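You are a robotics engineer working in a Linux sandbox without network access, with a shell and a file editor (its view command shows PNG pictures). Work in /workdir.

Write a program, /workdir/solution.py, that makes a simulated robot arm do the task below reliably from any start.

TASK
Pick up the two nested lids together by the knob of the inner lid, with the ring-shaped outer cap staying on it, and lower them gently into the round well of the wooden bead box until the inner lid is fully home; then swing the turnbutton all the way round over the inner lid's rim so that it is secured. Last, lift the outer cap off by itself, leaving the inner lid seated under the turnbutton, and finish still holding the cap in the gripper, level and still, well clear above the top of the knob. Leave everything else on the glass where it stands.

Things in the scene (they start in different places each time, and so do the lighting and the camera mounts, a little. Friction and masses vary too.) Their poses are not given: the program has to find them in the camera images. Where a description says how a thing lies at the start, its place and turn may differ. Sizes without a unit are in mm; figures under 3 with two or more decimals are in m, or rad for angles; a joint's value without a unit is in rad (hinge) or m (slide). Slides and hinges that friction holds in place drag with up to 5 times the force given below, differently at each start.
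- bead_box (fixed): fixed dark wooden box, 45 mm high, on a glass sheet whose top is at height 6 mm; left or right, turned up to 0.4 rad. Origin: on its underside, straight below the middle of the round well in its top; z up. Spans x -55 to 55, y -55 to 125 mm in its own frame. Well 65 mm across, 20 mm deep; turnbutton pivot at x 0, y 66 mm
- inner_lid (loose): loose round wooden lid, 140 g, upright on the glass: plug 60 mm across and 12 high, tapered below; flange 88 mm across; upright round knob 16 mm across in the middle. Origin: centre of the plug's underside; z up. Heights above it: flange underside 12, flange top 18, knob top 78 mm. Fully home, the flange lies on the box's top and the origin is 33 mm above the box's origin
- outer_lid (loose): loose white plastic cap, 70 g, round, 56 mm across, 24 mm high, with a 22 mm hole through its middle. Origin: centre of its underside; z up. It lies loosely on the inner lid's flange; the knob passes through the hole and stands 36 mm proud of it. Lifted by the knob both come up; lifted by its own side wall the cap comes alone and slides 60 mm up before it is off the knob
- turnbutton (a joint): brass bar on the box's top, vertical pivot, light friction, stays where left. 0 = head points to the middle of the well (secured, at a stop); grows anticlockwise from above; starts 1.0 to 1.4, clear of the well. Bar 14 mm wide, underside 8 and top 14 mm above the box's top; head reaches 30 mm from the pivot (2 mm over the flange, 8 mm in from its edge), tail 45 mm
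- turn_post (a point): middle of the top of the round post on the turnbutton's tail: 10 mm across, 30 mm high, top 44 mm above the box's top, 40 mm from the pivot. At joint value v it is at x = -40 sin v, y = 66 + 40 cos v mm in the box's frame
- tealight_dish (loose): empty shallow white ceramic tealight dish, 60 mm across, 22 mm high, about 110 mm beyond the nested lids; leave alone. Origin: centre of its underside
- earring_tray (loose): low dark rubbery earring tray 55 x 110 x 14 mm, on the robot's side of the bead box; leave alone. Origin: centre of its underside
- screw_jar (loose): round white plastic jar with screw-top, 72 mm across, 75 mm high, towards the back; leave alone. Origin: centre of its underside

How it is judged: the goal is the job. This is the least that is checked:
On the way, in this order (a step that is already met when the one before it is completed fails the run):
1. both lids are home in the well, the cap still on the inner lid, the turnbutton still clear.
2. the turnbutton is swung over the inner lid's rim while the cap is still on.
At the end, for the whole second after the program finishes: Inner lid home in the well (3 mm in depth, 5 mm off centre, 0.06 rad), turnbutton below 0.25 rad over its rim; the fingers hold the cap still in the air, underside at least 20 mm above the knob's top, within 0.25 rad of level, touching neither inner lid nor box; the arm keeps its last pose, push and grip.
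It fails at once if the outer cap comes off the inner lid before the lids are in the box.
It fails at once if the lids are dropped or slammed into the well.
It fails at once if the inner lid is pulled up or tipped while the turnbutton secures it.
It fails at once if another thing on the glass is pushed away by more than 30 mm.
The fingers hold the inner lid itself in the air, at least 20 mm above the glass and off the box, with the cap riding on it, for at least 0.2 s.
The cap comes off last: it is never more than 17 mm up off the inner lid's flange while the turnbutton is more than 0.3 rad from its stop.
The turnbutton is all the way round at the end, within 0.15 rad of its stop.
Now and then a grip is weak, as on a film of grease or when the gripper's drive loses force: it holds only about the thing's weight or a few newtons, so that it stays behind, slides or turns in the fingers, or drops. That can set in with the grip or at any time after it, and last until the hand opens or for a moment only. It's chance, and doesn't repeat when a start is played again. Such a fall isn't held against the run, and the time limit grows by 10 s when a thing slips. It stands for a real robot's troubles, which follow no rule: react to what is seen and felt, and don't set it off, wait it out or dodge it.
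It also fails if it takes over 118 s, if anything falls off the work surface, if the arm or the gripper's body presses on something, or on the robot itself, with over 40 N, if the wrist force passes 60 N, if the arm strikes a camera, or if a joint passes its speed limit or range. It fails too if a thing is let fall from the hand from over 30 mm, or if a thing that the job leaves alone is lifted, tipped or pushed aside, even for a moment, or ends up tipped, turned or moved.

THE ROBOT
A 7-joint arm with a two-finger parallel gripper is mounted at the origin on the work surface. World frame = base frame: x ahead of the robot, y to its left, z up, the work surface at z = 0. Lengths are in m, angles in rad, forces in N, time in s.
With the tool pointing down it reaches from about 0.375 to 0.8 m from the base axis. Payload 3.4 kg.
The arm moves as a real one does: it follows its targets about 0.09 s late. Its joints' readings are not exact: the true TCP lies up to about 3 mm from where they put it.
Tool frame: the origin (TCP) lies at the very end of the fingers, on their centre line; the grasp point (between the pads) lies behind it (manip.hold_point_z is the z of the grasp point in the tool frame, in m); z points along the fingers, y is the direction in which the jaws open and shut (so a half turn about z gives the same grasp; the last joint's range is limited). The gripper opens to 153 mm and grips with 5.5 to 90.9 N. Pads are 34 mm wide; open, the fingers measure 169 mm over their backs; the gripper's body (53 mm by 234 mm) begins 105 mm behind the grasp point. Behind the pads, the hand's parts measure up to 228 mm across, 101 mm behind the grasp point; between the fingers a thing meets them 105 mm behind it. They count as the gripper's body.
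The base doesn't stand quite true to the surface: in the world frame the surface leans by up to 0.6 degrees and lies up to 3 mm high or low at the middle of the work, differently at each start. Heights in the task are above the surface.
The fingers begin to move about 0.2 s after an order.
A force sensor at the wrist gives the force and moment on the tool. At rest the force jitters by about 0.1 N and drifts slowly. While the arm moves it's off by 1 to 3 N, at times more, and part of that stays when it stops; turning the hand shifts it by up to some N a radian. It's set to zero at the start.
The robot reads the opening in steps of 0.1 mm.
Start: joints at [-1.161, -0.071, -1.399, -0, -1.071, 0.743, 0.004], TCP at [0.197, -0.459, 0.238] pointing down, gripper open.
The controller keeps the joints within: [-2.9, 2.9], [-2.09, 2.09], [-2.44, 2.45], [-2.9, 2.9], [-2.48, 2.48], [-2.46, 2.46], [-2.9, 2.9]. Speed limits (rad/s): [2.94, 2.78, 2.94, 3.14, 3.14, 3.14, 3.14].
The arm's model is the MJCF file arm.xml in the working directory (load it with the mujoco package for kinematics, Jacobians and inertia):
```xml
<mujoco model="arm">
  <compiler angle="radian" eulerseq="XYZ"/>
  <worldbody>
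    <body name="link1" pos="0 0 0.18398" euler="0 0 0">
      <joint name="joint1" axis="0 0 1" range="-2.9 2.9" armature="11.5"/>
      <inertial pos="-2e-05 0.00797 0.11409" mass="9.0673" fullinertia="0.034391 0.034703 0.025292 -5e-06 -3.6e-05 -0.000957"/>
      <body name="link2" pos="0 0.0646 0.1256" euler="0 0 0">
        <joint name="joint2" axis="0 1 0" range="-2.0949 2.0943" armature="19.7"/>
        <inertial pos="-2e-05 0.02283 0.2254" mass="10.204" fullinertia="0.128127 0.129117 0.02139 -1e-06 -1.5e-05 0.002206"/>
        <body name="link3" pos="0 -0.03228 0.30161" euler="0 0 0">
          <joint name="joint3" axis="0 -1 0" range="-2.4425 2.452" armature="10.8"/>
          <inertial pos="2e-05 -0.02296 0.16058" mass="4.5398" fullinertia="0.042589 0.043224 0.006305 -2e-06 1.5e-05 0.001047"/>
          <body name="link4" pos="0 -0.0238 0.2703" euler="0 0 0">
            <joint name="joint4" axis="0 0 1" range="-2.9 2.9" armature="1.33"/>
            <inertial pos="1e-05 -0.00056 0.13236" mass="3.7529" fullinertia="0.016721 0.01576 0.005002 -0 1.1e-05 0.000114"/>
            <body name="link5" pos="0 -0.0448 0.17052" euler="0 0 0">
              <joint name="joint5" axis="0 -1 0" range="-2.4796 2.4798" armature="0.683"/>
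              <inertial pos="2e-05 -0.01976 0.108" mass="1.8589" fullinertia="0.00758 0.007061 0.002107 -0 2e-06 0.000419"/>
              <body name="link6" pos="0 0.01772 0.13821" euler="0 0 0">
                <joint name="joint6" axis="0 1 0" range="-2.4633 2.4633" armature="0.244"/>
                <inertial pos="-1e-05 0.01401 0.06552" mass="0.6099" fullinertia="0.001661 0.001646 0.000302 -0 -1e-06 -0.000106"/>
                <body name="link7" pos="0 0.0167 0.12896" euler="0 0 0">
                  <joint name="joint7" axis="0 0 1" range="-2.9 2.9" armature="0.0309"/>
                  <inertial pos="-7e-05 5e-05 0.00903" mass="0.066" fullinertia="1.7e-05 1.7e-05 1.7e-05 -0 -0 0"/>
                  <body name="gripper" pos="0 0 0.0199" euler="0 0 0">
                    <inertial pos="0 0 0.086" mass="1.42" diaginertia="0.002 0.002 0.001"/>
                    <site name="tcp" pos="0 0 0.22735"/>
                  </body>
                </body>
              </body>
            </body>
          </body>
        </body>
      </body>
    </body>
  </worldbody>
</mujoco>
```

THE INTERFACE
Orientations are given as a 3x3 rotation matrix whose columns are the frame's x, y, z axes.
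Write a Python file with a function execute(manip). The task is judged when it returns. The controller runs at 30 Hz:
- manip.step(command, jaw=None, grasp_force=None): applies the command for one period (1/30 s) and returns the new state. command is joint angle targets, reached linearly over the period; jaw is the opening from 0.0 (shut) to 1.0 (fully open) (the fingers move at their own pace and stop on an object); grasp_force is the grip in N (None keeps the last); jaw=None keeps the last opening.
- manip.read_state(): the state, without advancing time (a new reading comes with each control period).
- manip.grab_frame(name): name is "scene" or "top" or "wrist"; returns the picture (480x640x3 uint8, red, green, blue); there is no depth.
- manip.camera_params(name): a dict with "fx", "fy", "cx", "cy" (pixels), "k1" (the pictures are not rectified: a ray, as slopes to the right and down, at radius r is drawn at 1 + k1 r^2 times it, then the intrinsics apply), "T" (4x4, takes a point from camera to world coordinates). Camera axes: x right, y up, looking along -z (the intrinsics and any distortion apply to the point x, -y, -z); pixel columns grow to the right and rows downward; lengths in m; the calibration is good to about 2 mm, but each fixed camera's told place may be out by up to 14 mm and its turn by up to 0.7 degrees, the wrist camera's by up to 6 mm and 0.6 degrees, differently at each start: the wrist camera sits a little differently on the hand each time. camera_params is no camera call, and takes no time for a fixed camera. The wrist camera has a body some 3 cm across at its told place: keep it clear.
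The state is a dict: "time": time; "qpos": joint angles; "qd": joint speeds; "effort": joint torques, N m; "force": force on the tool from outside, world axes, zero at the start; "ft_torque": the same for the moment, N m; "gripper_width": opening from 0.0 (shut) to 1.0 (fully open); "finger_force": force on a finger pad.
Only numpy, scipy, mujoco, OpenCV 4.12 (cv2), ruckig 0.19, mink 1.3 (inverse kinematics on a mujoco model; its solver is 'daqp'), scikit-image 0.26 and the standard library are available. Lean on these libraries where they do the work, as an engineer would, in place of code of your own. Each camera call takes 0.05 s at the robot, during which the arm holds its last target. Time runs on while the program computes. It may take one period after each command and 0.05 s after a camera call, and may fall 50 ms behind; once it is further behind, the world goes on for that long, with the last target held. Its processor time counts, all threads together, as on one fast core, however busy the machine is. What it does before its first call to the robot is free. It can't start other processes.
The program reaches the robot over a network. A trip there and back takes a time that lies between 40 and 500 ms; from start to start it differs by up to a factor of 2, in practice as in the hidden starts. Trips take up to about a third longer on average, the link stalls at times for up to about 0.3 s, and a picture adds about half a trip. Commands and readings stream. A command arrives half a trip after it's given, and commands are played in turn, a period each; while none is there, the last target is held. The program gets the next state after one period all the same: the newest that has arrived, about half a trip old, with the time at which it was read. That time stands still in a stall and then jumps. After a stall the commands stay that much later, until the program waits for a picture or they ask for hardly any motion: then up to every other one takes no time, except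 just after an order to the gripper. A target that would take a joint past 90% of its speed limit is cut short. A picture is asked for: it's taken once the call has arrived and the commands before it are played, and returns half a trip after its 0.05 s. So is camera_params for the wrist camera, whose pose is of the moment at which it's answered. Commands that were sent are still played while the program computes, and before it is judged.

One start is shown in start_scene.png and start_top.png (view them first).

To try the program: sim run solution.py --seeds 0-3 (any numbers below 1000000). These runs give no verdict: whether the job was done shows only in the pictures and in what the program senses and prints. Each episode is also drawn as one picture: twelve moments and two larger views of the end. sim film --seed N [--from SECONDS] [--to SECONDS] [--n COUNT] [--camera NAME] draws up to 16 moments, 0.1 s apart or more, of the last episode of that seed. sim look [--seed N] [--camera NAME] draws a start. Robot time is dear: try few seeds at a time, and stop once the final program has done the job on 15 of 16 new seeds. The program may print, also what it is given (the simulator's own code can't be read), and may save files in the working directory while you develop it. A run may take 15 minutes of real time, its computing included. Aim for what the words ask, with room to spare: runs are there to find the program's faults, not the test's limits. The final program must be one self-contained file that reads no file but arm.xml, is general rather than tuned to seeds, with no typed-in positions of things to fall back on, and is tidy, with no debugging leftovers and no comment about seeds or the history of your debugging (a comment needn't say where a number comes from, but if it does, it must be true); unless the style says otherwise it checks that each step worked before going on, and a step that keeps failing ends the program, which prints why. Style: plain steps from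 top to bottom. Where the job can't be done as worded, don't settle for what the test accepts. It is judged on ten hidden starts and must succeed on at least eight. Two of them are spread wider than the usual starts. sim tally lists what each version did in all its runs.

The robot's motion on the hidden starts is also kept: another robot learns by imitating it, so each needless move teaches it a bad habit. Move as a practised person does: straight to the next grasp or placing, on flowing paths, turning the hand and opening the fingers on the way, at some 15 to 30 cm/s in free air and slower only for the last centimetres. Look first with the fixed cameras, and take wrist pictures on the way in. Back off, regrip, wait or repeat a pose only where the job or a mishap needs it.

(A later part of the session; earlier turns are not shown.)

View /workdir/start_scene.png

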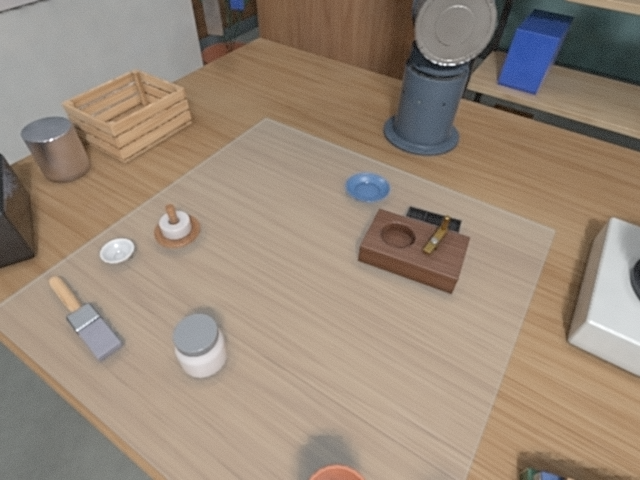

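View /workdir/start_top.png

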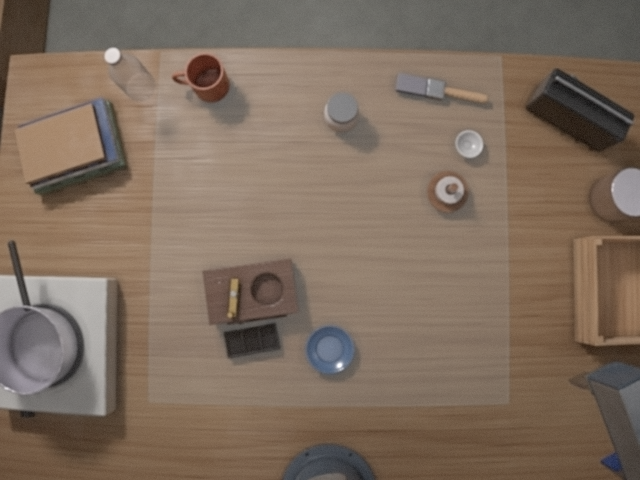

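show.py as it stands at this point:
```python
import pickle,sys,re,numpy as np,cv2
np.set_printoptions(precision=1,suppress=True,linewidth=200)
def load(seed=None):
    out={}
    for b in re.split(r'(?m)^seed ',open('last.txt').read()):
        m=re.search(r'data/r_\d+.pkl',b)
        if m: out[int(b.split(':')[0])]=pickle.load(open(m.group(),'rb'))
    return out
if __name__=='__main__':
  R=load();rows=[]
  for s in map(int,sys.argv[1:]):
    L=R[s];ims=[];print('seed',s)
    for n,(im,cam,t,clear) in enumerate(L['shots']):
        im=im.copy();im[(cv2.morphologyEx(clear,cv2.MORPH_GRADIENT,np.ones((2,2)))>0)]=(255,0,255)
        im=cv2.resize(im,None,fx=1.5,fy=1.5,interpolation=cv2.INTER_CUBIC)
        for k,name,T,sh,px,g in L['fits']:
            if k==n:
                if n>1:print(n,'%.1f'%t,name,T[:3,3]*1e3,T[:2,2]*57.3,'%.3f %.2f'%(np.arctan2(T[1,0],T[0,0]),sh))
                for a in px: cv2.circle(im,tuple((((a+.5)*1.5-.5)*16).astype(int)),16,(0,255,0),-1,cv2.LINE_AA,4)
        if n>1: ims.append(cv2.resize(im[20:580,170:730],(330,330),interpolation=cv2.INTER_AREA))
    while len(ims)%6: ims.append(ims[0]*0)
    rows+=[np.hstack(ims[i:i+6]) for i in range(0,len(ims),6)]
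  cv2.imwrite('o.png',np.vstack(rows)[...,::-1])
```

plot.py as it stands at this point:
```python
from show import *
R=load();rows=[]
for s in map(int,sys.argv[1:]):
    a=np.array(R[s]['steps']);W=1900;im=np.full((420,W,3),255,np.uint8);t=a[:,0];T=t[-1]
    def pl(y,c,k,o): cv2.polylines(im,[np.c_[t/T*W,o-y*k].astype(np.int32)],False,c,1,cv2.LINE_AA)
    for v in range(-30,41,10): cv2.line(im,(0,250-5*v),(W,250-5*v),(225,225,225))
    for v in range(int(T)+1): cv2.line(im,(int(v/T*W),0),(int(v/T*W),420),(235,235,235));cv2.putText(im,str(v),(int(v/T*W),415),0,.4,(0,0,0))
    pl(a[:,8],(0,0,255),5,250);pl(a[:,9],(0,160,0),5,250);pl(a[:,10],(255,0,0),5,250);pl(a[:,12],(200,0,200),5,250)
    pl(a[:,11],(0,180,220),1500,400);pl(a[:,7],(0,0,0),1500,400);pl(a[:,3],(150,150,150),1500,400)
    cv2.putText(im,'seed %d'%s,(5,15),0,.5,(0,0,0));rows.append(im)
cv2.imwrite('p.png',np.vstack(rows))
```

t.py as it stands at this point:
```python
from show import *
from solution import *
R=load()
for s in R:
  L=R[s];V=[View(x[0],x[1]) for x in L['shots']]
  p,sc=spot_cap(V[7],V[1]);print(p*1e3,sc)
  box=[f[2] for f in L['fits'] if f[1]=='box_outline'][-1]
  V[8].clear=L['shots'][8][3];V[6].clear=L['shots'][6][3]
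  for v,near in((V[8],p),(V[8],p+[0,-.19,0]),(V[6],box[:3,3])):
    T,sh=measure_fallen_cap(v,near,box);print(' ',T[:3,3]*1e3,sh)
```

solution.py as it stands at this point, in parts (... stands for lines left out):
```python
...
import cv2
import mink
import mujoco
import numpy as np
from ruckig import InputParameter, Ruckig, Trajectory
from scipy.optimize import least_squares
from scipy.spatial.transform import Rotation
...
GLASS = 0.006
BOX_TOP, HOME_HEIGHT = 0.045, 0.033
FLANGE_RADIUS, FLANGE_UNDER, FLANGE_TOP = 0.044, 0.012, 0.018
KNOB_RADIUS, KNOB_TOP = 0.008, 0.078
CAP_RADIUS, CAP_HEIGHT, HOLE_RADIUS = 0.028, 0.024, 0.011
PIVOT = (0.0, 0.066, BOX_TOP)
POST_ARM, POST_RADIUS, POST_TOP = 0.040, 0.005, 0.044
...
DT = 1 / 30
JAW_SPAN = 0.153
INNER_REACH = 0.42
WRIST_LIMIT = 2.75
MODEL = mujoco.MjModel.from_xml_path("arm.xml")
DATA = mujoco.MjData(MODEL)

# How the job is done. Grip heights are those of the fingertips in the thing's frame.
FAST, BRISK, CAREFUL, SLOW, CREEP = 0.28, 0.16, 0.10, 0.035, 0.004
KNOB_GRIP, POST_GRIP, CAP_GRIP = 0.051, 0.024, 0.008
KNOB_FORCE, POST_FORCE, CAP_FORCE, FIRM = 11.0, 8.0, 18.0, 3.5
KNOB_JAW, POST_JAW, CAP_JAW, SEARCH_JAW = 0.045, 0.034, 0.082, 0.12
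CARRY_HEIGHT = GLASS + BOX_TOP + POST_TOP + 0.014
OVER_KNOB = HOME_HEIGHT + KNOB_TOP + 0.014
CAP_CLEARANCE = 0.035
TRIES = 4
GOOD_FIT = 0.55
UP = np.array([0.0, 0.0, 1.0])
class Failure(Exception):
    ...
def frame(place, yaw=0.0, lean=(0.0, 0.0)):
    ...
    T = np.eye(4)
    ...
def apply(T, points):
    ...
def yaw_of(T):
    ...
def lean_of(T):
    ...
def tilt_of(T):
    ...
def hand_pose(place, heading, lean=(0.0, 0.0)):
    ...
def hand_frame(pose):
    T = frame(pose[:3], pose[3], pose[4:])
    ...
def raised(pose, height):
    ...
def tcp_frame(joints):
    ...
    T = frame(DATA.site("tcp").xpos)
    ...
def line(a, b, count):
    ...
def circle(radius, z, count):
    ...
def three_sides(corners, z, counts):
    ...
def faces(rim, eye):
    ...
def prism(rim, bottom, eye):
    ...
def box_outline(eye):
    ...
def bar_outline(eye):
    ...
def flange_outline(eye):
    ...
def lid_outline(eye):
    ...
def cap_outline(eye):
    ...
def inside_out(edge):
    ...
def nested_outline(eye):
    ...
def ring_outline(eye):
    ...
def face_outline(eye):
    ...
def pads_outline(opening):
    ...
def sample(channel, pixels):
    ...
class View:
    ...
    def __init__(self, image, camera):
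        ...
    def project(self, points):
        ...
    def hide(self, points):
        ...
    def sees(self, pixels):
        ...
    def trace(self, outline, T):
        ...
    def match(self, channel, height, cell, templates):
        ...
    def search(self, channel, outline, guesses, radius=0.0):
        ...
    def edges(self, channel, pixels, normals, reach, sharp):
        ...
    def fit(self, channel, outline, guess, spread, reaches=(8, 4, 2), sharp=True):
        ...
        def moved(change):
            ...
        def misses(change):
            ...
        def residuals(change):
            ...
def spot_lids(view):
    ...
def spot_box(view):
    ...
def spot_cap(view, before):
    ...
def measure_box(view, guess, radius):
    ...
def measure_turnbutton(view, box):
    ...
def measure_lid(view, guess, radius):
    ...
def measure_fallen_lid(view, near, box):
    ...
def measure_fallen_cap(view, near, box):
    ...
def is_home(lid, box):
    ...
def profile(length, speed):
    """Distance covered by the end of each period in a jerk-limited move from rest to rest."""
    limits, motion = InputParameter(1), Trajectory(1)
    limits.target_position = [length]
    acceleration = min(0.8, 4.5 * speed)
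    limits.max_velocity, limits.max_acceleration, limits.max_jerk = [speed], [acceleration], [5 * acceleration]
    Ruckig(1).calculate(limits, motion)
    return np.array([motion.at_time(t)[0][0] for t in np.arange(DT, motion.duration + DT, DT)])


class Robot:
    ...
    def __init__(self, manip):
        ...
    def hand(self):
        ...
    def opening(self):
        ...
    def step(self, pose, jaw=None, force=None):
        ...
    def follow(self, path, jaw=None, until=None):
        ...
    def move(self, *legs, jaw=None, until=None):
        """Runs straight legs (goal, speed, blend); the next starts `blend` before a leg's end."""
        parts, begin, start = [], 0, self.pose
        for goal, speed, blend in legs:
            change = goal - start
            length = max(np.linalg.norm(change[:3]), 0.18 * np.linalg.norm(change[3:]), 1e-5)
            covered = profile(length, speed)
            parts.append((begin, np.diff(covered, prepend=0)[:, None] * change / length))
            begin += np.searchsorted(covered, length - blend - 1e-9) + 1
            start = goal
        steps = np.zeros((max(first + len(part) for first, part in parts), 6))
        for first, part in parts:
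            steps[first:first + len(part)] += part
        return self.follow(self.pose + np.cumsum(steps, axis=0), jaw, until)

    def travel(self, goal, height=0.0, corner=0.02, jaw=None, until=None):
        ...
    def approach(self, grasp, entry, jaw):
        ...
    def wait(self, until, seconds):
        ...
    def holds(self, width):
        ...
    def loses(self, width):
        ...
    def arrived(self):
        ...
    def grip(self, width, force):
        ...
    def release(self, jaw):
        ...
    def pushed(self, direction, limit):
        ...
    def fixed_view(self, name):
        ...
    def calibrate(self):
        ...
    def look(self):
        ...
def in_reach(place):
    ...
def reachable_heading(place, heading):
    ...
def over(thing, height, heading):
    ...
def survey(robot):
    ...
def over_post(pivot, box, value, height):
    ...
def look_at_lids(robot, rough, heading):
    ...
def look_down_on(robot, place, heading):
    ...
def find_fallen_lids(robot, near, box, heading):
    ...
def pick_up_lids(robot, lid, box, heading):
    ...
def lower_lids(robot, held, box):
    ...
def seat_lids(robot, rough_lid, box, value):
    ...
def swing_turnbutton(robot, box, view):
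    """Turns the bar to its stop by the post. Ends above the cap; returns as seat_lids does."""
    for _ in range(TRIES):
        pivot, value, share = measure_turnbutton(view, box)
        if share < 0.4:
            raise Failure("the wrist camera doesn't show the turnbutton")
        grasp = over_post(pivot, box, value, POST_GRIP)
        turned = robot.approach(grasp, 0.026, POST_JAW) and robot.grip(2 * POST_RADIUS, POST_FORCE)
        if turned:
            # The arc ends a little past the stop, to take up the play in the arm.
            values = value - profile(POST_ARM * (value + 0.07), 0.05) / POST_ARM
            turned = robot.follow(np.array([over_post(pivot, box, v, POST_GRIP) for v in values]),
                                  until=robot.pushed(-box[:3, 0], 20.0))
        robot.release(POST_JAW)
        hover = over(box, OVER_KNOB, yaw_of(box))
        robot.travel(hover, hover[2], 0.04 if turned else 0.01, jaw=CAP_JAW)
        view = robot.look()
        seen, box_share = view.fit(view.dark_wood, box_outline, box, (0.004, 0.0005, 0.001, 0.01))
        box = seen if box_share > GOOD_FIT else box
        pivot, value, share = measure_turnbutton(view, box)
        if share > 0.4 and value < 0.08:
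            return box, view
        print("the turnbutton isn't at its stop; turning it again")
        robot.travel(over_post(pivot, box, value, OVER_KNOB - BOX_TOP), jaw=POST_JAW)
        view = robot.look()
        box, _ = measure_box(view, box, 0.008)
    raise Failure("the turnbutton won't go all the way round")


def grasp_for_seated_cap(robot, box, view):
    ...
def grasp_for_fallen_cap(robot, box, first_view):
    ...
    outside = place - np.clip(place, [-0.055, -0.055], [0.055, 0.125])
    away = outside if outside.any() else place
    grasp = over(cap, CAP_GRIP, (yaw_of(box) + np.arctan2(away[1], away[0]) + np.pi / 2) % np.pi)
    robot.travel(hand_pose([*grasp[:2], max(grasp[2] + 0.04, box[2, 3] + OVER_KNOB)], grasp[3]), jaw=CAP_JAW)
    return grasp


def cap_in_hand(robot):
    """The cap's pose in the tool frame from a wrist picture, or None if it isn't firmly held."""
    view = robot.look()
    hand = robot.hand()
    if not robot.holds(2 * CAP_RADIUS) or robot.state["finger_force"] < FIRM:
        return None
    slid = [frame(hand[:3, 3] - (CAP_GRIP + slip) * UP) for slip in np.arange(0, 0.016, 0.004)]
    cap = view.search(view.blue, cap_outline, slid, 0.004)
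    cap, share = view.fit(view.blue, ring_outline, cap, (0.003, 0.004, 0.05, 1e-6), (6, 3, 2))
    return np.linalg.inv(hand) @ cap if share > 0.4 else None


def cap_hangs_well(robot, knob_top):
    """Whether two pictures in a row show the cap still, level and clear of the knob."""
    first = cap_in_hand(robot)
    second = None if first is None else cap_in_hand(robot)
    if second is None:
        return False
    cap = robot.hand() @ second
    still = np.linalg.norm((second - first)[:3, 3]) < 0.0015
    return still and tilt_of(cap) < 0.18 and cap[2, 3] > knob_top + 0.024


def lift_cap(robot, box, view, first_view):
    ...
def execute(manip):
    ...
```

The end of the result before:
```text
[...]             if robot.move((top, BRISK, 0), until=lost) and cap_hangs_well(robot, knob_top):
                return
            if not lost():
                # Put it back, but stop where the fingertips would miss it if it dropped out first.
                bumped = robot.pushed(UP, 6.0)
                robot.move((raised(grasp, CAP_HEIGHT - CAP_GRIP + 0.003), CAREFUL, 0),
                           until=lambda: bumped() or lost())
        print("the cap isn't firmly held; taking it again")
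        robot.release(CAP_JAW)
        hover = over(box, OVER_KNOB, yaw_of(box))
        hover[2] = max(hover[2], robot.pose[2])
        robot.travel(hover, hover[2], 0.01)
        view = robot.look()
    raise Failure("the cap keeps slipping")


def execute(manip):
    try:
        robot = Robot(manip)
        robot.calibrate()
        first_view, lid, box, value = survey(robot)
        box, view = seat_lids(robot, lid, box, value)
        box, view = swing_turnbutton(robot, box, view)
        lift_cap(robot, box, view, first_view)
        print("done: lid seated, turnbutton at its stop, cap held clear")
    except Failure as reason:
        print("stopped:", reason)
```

```bash
cd /workdir; python show.py 29 | tail -12; python plot.py 29; python -c "
import cv2,numpy as np
a=cv2.imread('o.png');b=cv2.imread('p.png');cv2.imwrite('o.png',np.vstack([a[330:,:1900],b]))"
```

View /workdir/o.png

```text
5 20.2 lid_outline [392.1 189.5  38.3] [0.3 0.3] -0.186 0.96
5 20.2 cap_outline [392.3 190.   54.6] [0.1 0.3] -0.186 0.93
6 26.8 lid_outline [391.  190.1  38.5] [0.7 0.6] -0.186 0.85
6 26.8 cap_outline [391.6 192.2  56.9] [0.7 0.7] -0.186 0.07
8 29.8 face_outline [605.3 -18.1   3.6] [0. 0.] -0.000 1.00
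9 35.6 ring_outline [602.1 -14.4 145.7] [ 4.3 -3.9] 0.003 0.56
10 36.4 ring_outline [602.1 -13.7 144.9] [ 4.7 -4.5] 0.003 0.59
11 41.8 lid_outline [392.5 189.9  38.8] [0.5 0.7] -0.186 0.86
11 41.8 cap_outline [394.2 189.3  56.8] [0.5 0.6] -0.186 0.02
13 45.1 face_outline [604.4 -22.5   3.7] [0. 0.] -0.000 1.00
14 50.9 ring_outline [604.1 -22.  151. ] [ 1.7 -0.9] 0.000 0.76
15 51.7 ring_outline [604.7 -22.  151.5] [ 1.4 -1. ] 0.000 0.79
```

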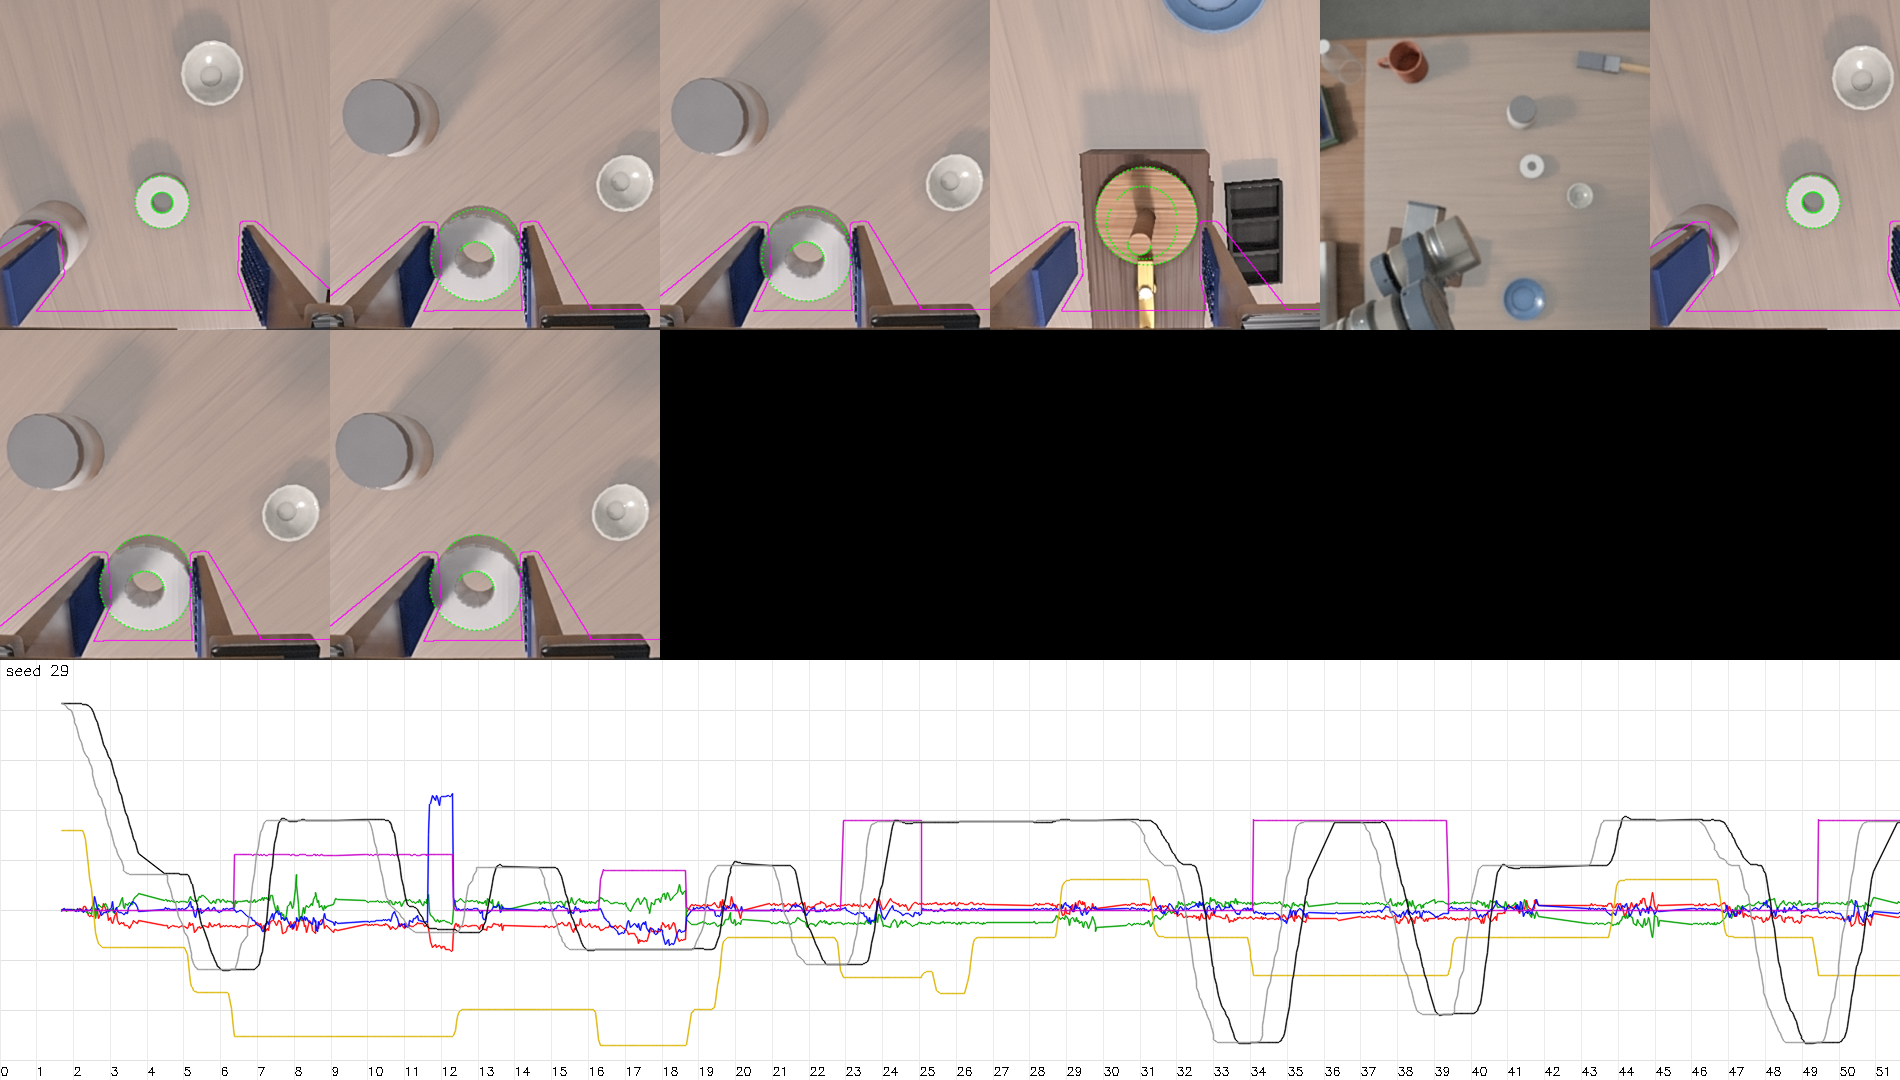

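```bash
cd /workdir; python - <<'E'
s=open('solution.py').read()
def rep(a,b):
    global s
    assert s.count(a)==1,a
    s=s.replace(a,b)
rep("def cap_in_hand(robot):","def cap_in_hand(robot, expected):")
rep("[frame(hand[:3, 3] - (CAP_GRIP + slip) * UP) for slip","[hand @ frame(slip * UP) @ expected for slip")
rep("first = cap_in_hand(robot)","first = cap_in_hand(robot, frame(CAP_GRIP * UP, lean=(np.pi, 0)))")
rep("else cap_in_hand(robot)","else cap_in_hand(robot, first)")
rep("< 0.0015","< 0.002")
rep("FAST, BRISK, CAREFUL, SLOW, CREEP = 0.28, 0.16, 0.10, 0.035, 0.004","FAST, BRISK, CAREFUL, SWING, SLOW, CREEP = 0.28, 0.16, 0.10, 0.05, 0.035, 0.004")
rep("0.07), 0.05)","0.07), SWING)")
rep("0.18 * np.linalg.norm(change[3:])","TURN_LENGTH * np.linalg.norm(change[3:])")
rep("KNOB_GRIP, POST_GRIP, CAP_GRIP =","TURN_LENGTH = 0.18  # a turn of the hand by 1 rad is timed like a move of this length\nKNOB_GRIP, POST_GRIP, CAP_GRIP =")
rep("""    limits.target_position = [length]
    acceleration = min(0.8, 4.5 * speed)
    limits.max_velocity, limits.max_acceleration, limits.max_jerk = [speed], [acceleration], [5 * acceleration]
""","""    acceleration = min(0.8, 4.5 * speed)
    limits.target_position, limits.max_velocity = [length], [speed]
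    limits.max_acceleration, limits.max_jerk = [acceleration], [5 * acceleration]
""")
open('solution.py','w').write(s)
E
cat > t.py <<'E'
from show import *
from solution import *
import glob
class F:
    state={'finger_force':18}
    def __init__(s,L,n): s.L=L;s.n=n-1;s.a=np.array(L['steps'])
    def holds(s,w): return True
    def look(s):
        s.n+=1;x=s.L['shots'][s.n];v=View(x[0],x[1]);v.clear=x[3];s.T=x[1]['T']
        if not hasattr(s,'M'):
            i=np.searchsorted(s.a[:,0],x[2],'right')-1;s.M=np.linalg.inv(s.T)@hand_frame(np.r_[s.a[i,1:5],0,0])
        return v
    def hand(s): return s.T@s.M
for f in sorted(glob.glob('data/r_*')):
  L=pickle.load(open(f,'rb'));N=[x[0] for x in L['fits'] if x[1]=='ring_outline']
  for n in N:
    if n+1 in N and N.count(n)==1:
      r=F(L,n);a=cap_in_hand(r,frame(CAP_GRIP*UP,lean=(np.pi,0)));b=cap_in_hand(r,a)
      print(a[:3,3]*1e3,'%.2f mm tilt %.3f'%(np.linalg.norm((a-b)[:3,3])*1e3,tilt_of(r.hand()@b)))
E
python t.py
```

```text
[-0.3 -0.1 10.6] 0.26 mm tilt 0.014
[-1.  -0.6  9.5] 0.19 mm tilt 0.023
[-0.2 -0.  10.4] 0.15 mm tilt 0.030
[-1.  -0.7 10.2] 0.33 mm tilt 0.033
[-1.7 -0.1  8.8] 0.14 mm tilt 0.026
[-0.9 -0.1  9.6] 0.08 mm tilt 0.012
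[ 1.9  0.1 10.8] 0.16 mm tilt 0.023
[-2.  -0.2 10. ] 0.13 mm tilt 0.022
[ 0.1 -0.1  9.9] 0.18 mm tilt 0.016
[-0.3 -0.3 10. ] 0.21 mm tilt 0.025
[ 0.5 -0.4 11.1] 0.16 mm tilt 0.024
[ 0.7  0.1 10.5] 0.22 mm tilt 0.016
[ 0.  -0.3 11.5] 0.68 mm tilt 0.024
[ 2.3 -0.2 10. ] 0.18 mm tilt 0.030
[ 5.6  0.7 13.9] 1.81 mm tilt 0.109
[ 5.   0.7 13.4] 2.55 mm tilt 0.085
```

```bash
cd /workdir; sim run solution.py --seeds 1000-1007 | tee f1.txt
cat > ends.py <<'E'
import re,sys,cv2,numpy as np
F=re.findall(r'picture: (\S+)',open(sys.argv[1]).read())
I=[cv2.resize(cv2.imread(f)[675:],None,fx=.8,fy=.8,interpolation=cv2.INTER_AREA) for f in F]
cv2.imwrite('o.png',np.vstack([np.hstack(I[i:i+2]) for i in range(0,len(I),2)]))
E
python ends.py f1.txt
```

View /workdir/o.png

```text
seed 1000: ran (25.36 s, 0.09 s of it while the program computed)
  peaks (forces smoothed over 0.04 s; joint_speed as a share of its limit): {'wrist_N': 19.84, 'joint_speed': 0.41}
  printed:
    done: lid seated, turnbutton at its stop, cap held clear
seed 1001: ran (27.15 s, 0.12 s of it while the program computed)
  peaks (forces smoothed over 0.04 s; joint_speed as a share of its limit): {'wrist_N': 15.17, 'joint_speed': 0.41}
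  printed:
    done: lid seated, turnbutton at its stop, cap held clear
seed 1002: ran (27.35 s, 0.09 s of it while the program computed)
  peaks (forces smoothed over 0.04 s; joint_speed as a share of its limit): {'wrist_N': 19.12, 'joint_speed': 0.42}
  printed:
    done: lid seated, turnbutton at its stop, cap held clear
seed 1003: ran (23.98 s, 0.09 s of it while the program computed)
  peaks (forces smoothed over 0.04 s; joint_speed as a share of its limit): {'wrist_N': 18.17, 'joint_speed': 0.41}
  printed:
    done: lid seated, turnbutton at its stop, cap held clear
seed 1004: ran (27.26 s, 0.17 s of it while the program computed)
  peaks (forces smoothed over 0.04 s; joint_speed as a share of its limit): {'wrist_N': 13.91, 'joint_speed': 0.4}
  printed:
    done: lid seated, turnbutton at its stop, cap held clear
seed 1005: ran (37.31 s, 1.36 s of it while the program computed)
  peaks (forces smoothed over 0.04 s; joint_speed as a share of its limit): {'wrist_N': 23.64, 'joint_speed': 0.41}
  printed:
    the lids aren't home; looking for them to take them again
    the lids aren't home; looking for them to take them again
    done: lid seated, turnbutton at its stop, cap held clear
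seed 1006: ran (28.57 s, 0.08 s of it while the program computed)
  peaks (forces smoothed over 0.04 s; joint_speed as a share of its limit): {'wrist_N': 14.28, 'joint_speed': 0.41}
  printed:
    done: lid seated, turnbutton at its stop, cap held clear
seed 1007: ran (26.64 s, 0.1 s of it while the program computed)
  peaks (forces smoothed over 0.04 s; joint_speed as a share of its limit): {'wrist_N': 14.09, 'joint_speed': 0.41}
  printed:
    done: lid seated, turnbutton at its stop, cap held clear
seed 1000 drawn, picture: /workdir/pics/film_47_1000.png
seed 1001 drawn, picture: /workdir/pics/film_47_1001.png
seed 1002 drawn, picture: /workdir/pics/film_47_1002.png
seed 1003 drawn, picture: /workdir/pics/film_47_1003.png
seed 1004 drawn, picture: /workdir/pics/film_47_1004.png
seed 1005 drawn, picture: /workdir/pics/film_47_1005.png
seed 1006 drawn, picture: /workdir/pics/film_47_1006.png
seed 1007 drawn, picture: /workdir/pics/film_47_1007.png
8 run
```

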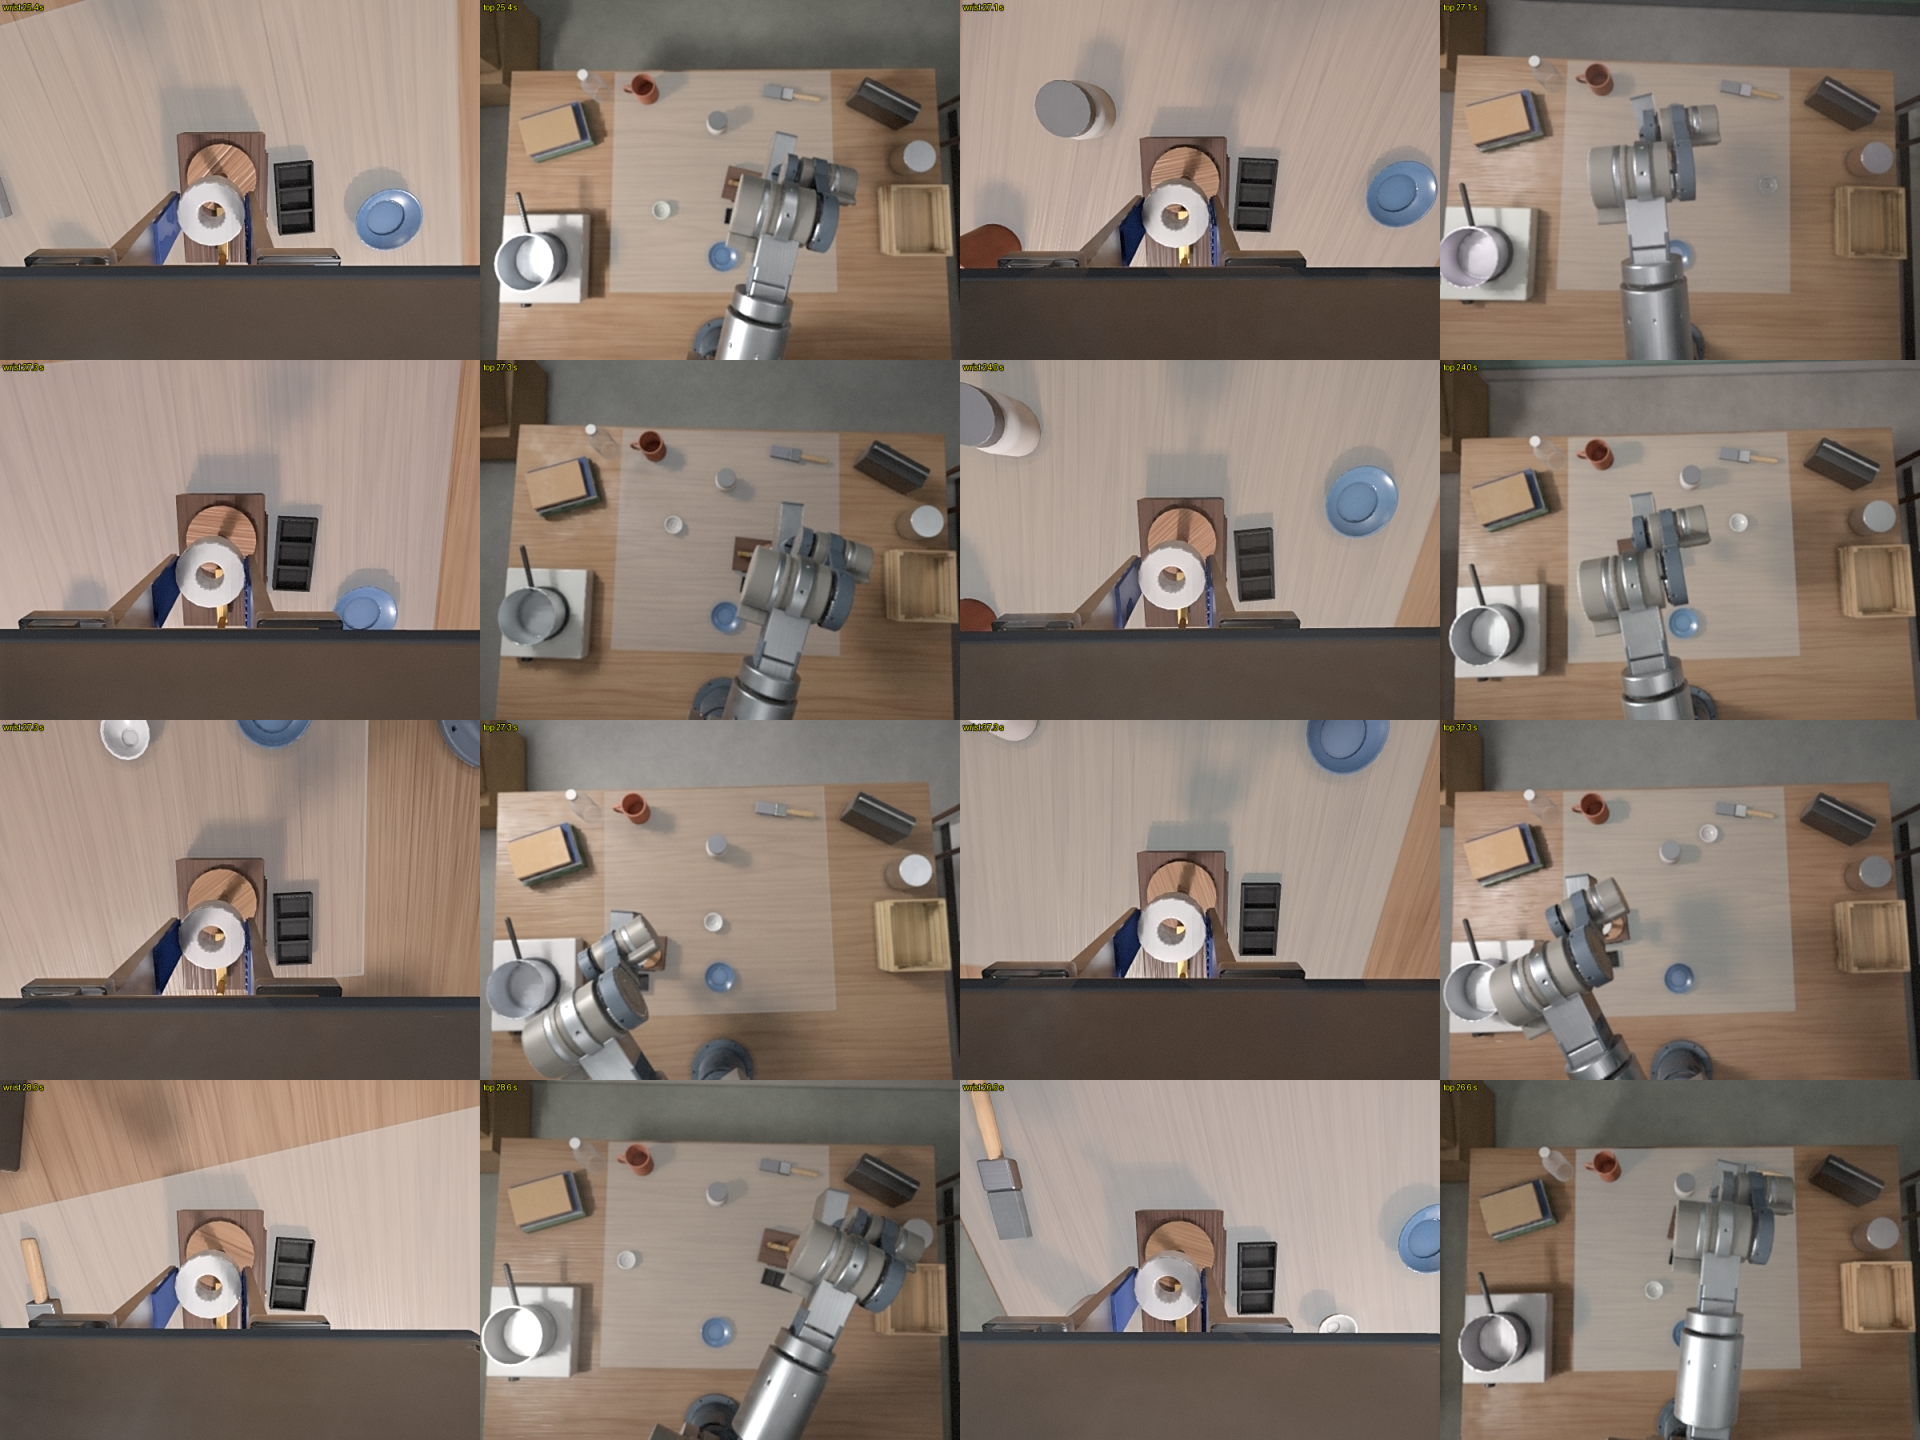

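```bash
cd /workdir; sim film --seed 1005 --from 5 --to 20 --n 16 --camera wrist | tee /tmp/x; cp $(awk '{print $2}' /tmp/x) a.png; sim run solution.py --seeds 1008-1015 | tee f2.txt | grep -v drawn; python ends.py f2.txt
```

View /workdir/a.png

View /workdir/o.png

```text
picture: /workdir/pics/part_1_1005.png
seed 1008: ran (28.81 s, 0.07 s of it while the program computed)
  peaks (forces smoothed over 0.04 s; joint_speed as a share of its limit): {'wrist_N': 11.52, 'joint_speed': 0.42}
  printed:
    done: lid seated, turnbutton at its stop, cap held clear
seed 1009: ran (25.46 s, 0.08 s of it while the program computed)
  peaks (forces smoothed over 0.04 s; joint_speed as a share of its limit): {'wrist_N': 10.14, 'joint_speed': 0.4}
  printed:
    done: lid seated, turnbutton at its stop, cap held clear
seed 1010: ran (26.27 s, 0.07 s of it while the program computed)
  peaks (forces smoothed over 0.04 s; joint_speed as a share of its limit): {'wrist_N': 16.24, 'joint_speed': 0.42}
  printed:
    done: lid seated, turnbutton at its stop, cap held clear
seed 1011: ran (26.1 s, 0.08 s of it while the program computed)
  peaks (forces smoothed over 0.04 s; joint_speed as a share of its limit): {'wrist_N': 18.85, 'joint_speed': 0.42}
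  printed:
    done: lid seated, turnbutton at its stop, cap held clear
seed 1012: ran (26.61 s, 0.21 s of it while the program computed)
  peaks (forces smoothed over 0.04 s; joint_speed as a share of its limit): {'wrist_N': 10.26, 'joint_speed': 0.41}
  printed:
    done: lid seated, turnbutton at its stop, cap held clear
seed 1013: ran (28.08 s, 0.17 s of it while the program computed)
  peaks (forces smoothed over 0.04 s; joint_speed as a share of its limit): {'wrist_N': 19.98, 'joint_speed': 0.41}
  printed:
    done: lid seated, turnbutton at its stop, cap held clear
seed 1014: ran (28.66 s, 0.06 s of it while the program computed)
  peaks (forces smoothed over 0.04 s; joint_speed as a share of its limit): {'wrist_N': 13.18, 'joint_speed': 0.42}
  printed:
    done: lid seated, turnbutton at its stop, cap held clear
seed 1015: ran (29.35 s, 0.2 s of it while the program computed)
  peaks (forces smoothed over 0.04 s; joint_speed as a share of its limit): {'wrist_N': 19.22, 'joint_speed': 0.4}
  printed:
    done: lid seated, turnbutton at its stop, cap held clear
8 run
```

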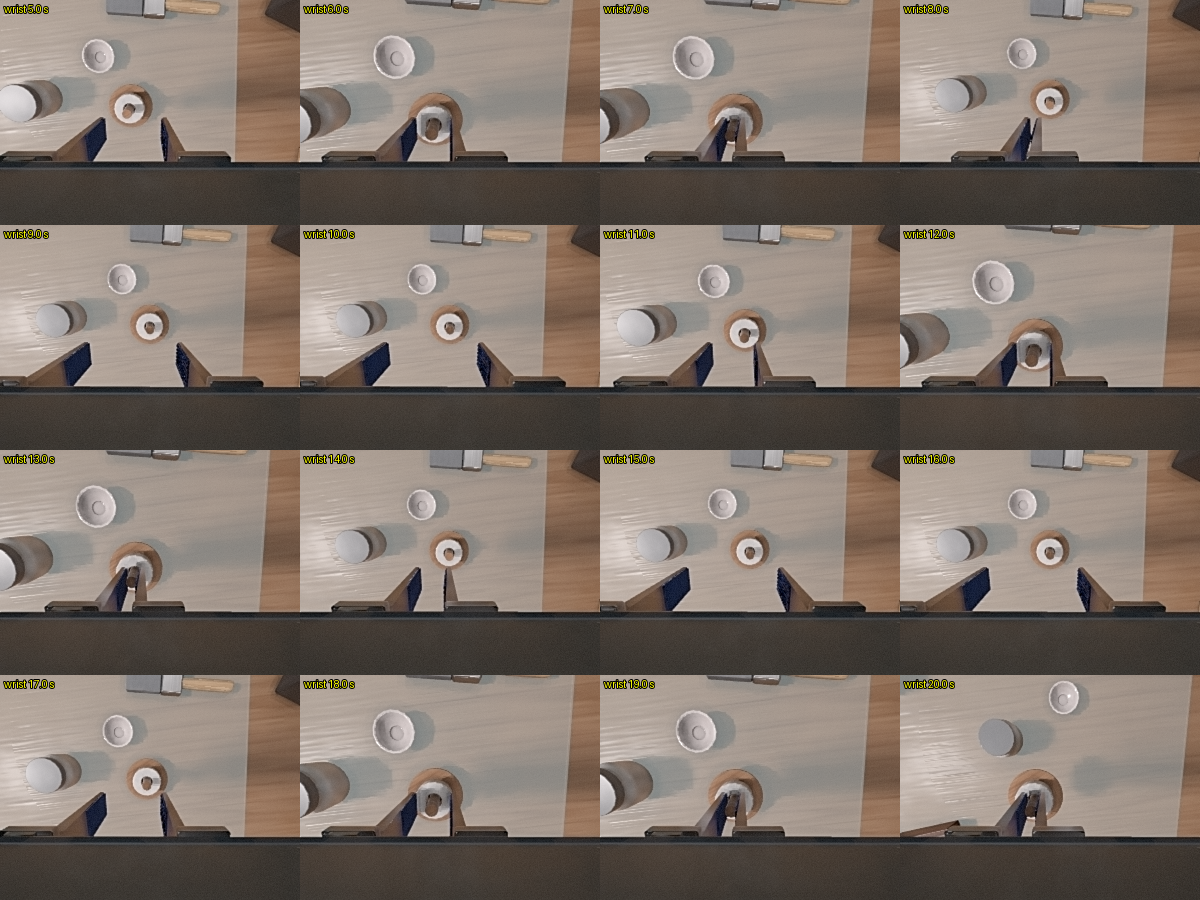

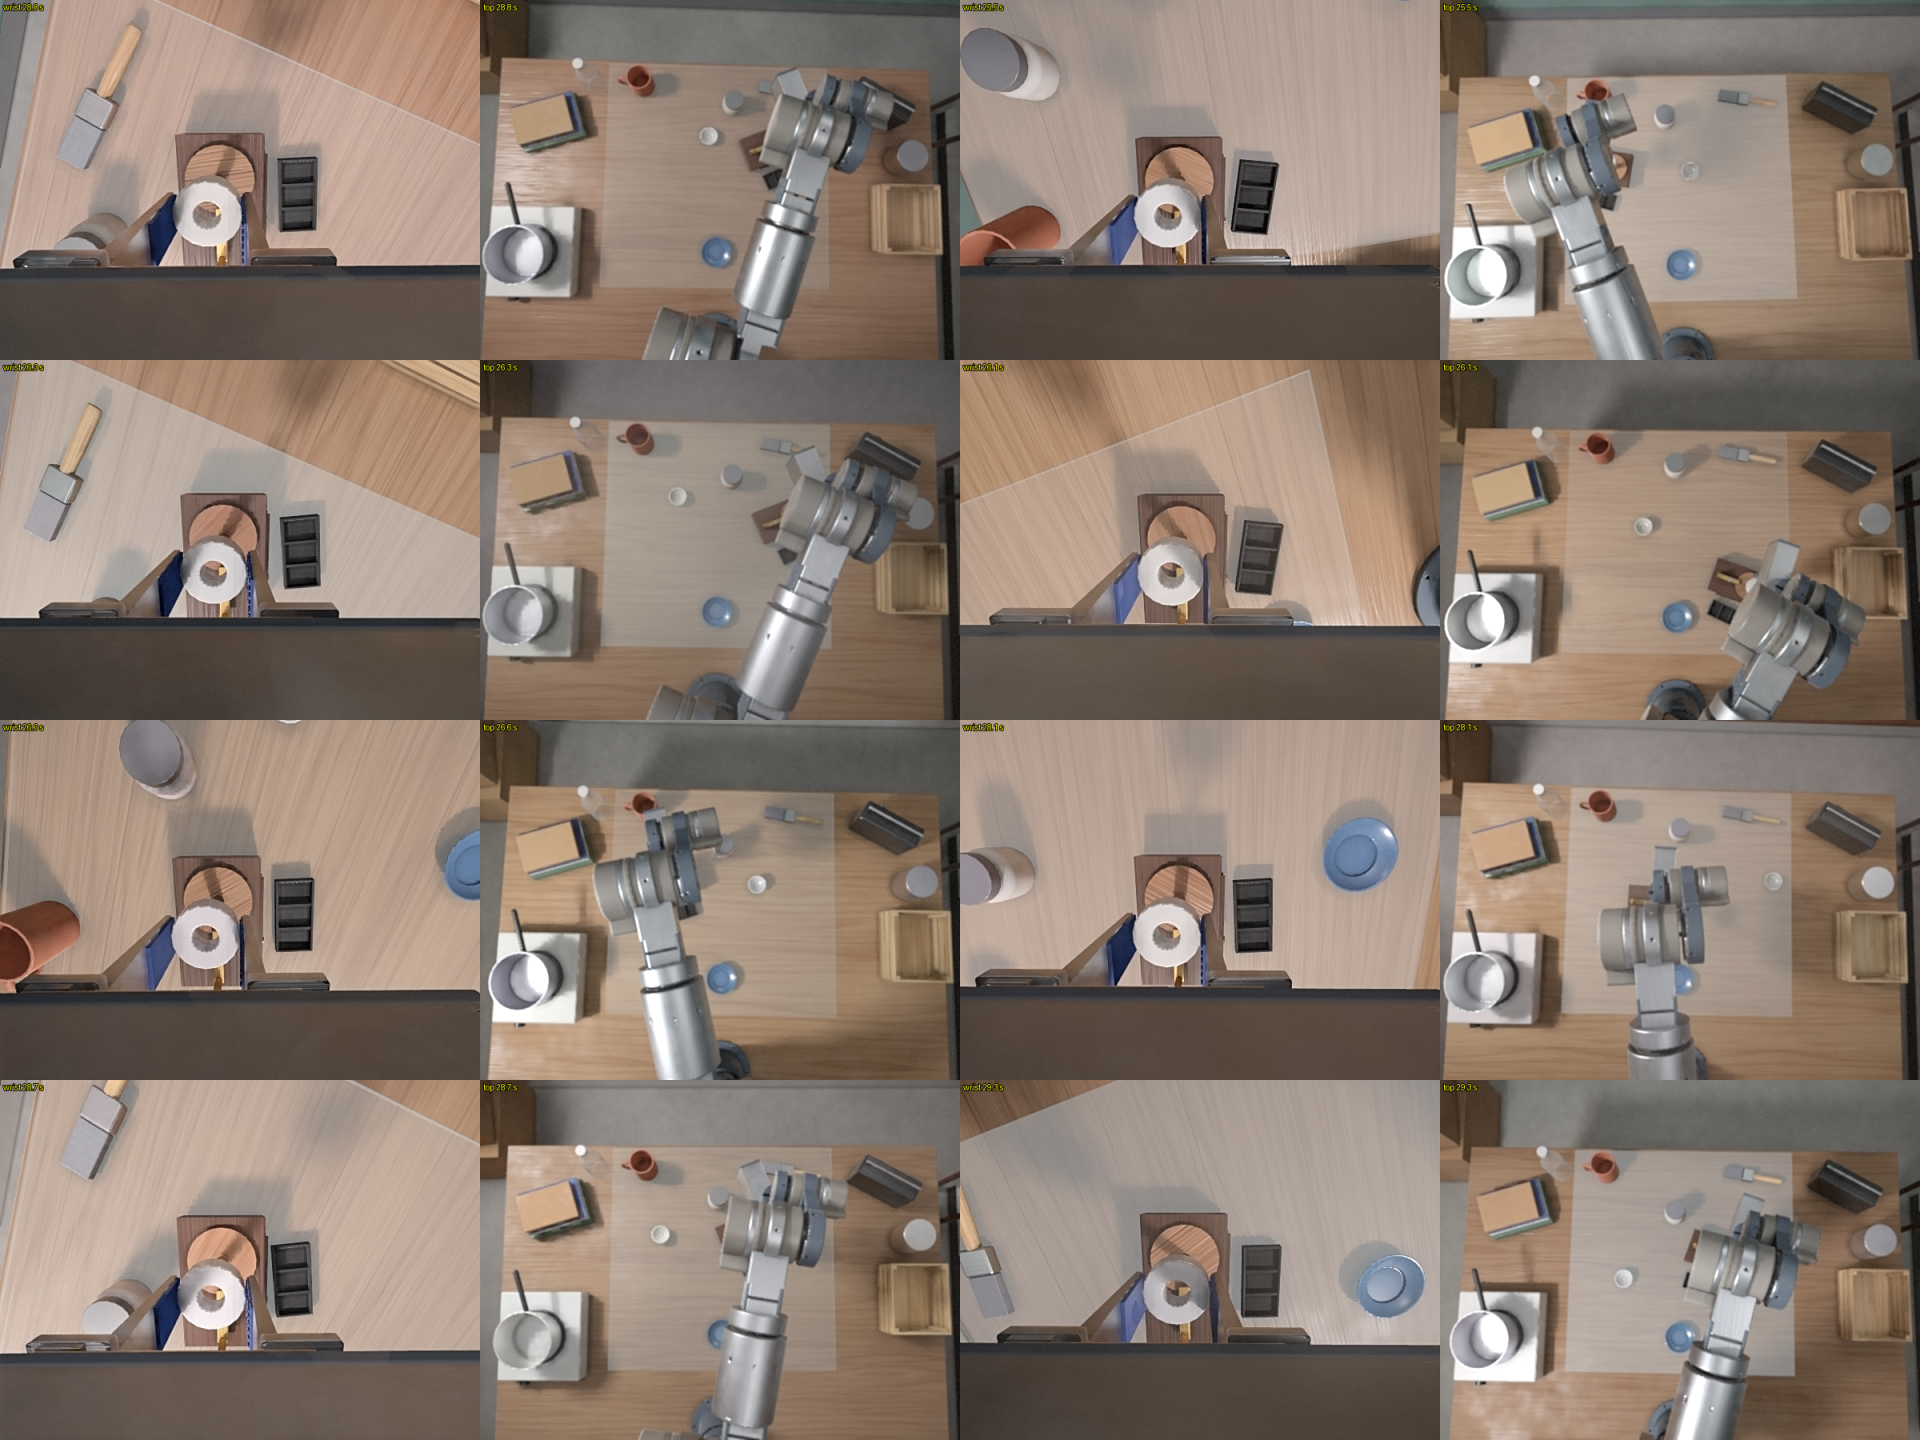

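```bash
cd /workdir; sim tally solution.py | tail -8; rm -rf data __pycache__ base.py vis.py c.py v.py t.py t2.py probe*.py dev.py wrap.py inj.py show.py plot.py ends.py go*.sh l_*.txt last.txt fits.txt f1.txt f2.txt a.png o.png p.png m_*.png; grep -nE 'seed|open\(|pickle' solution.py; ls
```

```text
version 15, dev_27.py: 1 runs, on seeds 27; peak wrist force 8 N, highest fall 16 mm, largest shift of a thing to be left alone 0 mm
version 16, dev_26.py: 1 runs, on seeds 26; peak wrist force 22 N, highest fall 40 mm, largest shift of a thing to be left alone 0 mm
version 17, dev_29.py: 1 runs, on seeds 29; peak wrist force 24 N, highest fall 42 mm, largest shift of a thing to be left alone 0 mm
version 18, dev_30.py: 1 runs, on seeds 30; peak wrist force 19 N, highest fall 48 mm, largest shift of a thing to be left alone 0 mm
version 19, dev_29.py: 1 runs, on seeds 29; peak wrist force 65 N, highest fall 60 mm, largest shift of a thing to be left alone 0 mm
version 20, dev_31.py: 1 runs, on seeds 31; peak wrist force 22 N, highest fall 39 mm, largest shift of a thing to be left alone 0 mm
version 21, dev_29.py: 1 runs, on seeds 29; peak wrist force 24 N, highest fall 43 mm, largest shift of a thing to be left alone 0 mm
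version 22, solution.py as it stands: 16 runs, on seeds 1000-1015; peak wrist force 24 N, highest fall 1 mm, largest shift of a thing to be left alone 0 mm
arm.xml
pics
solution.py
start_scene.png
start_top.png
```

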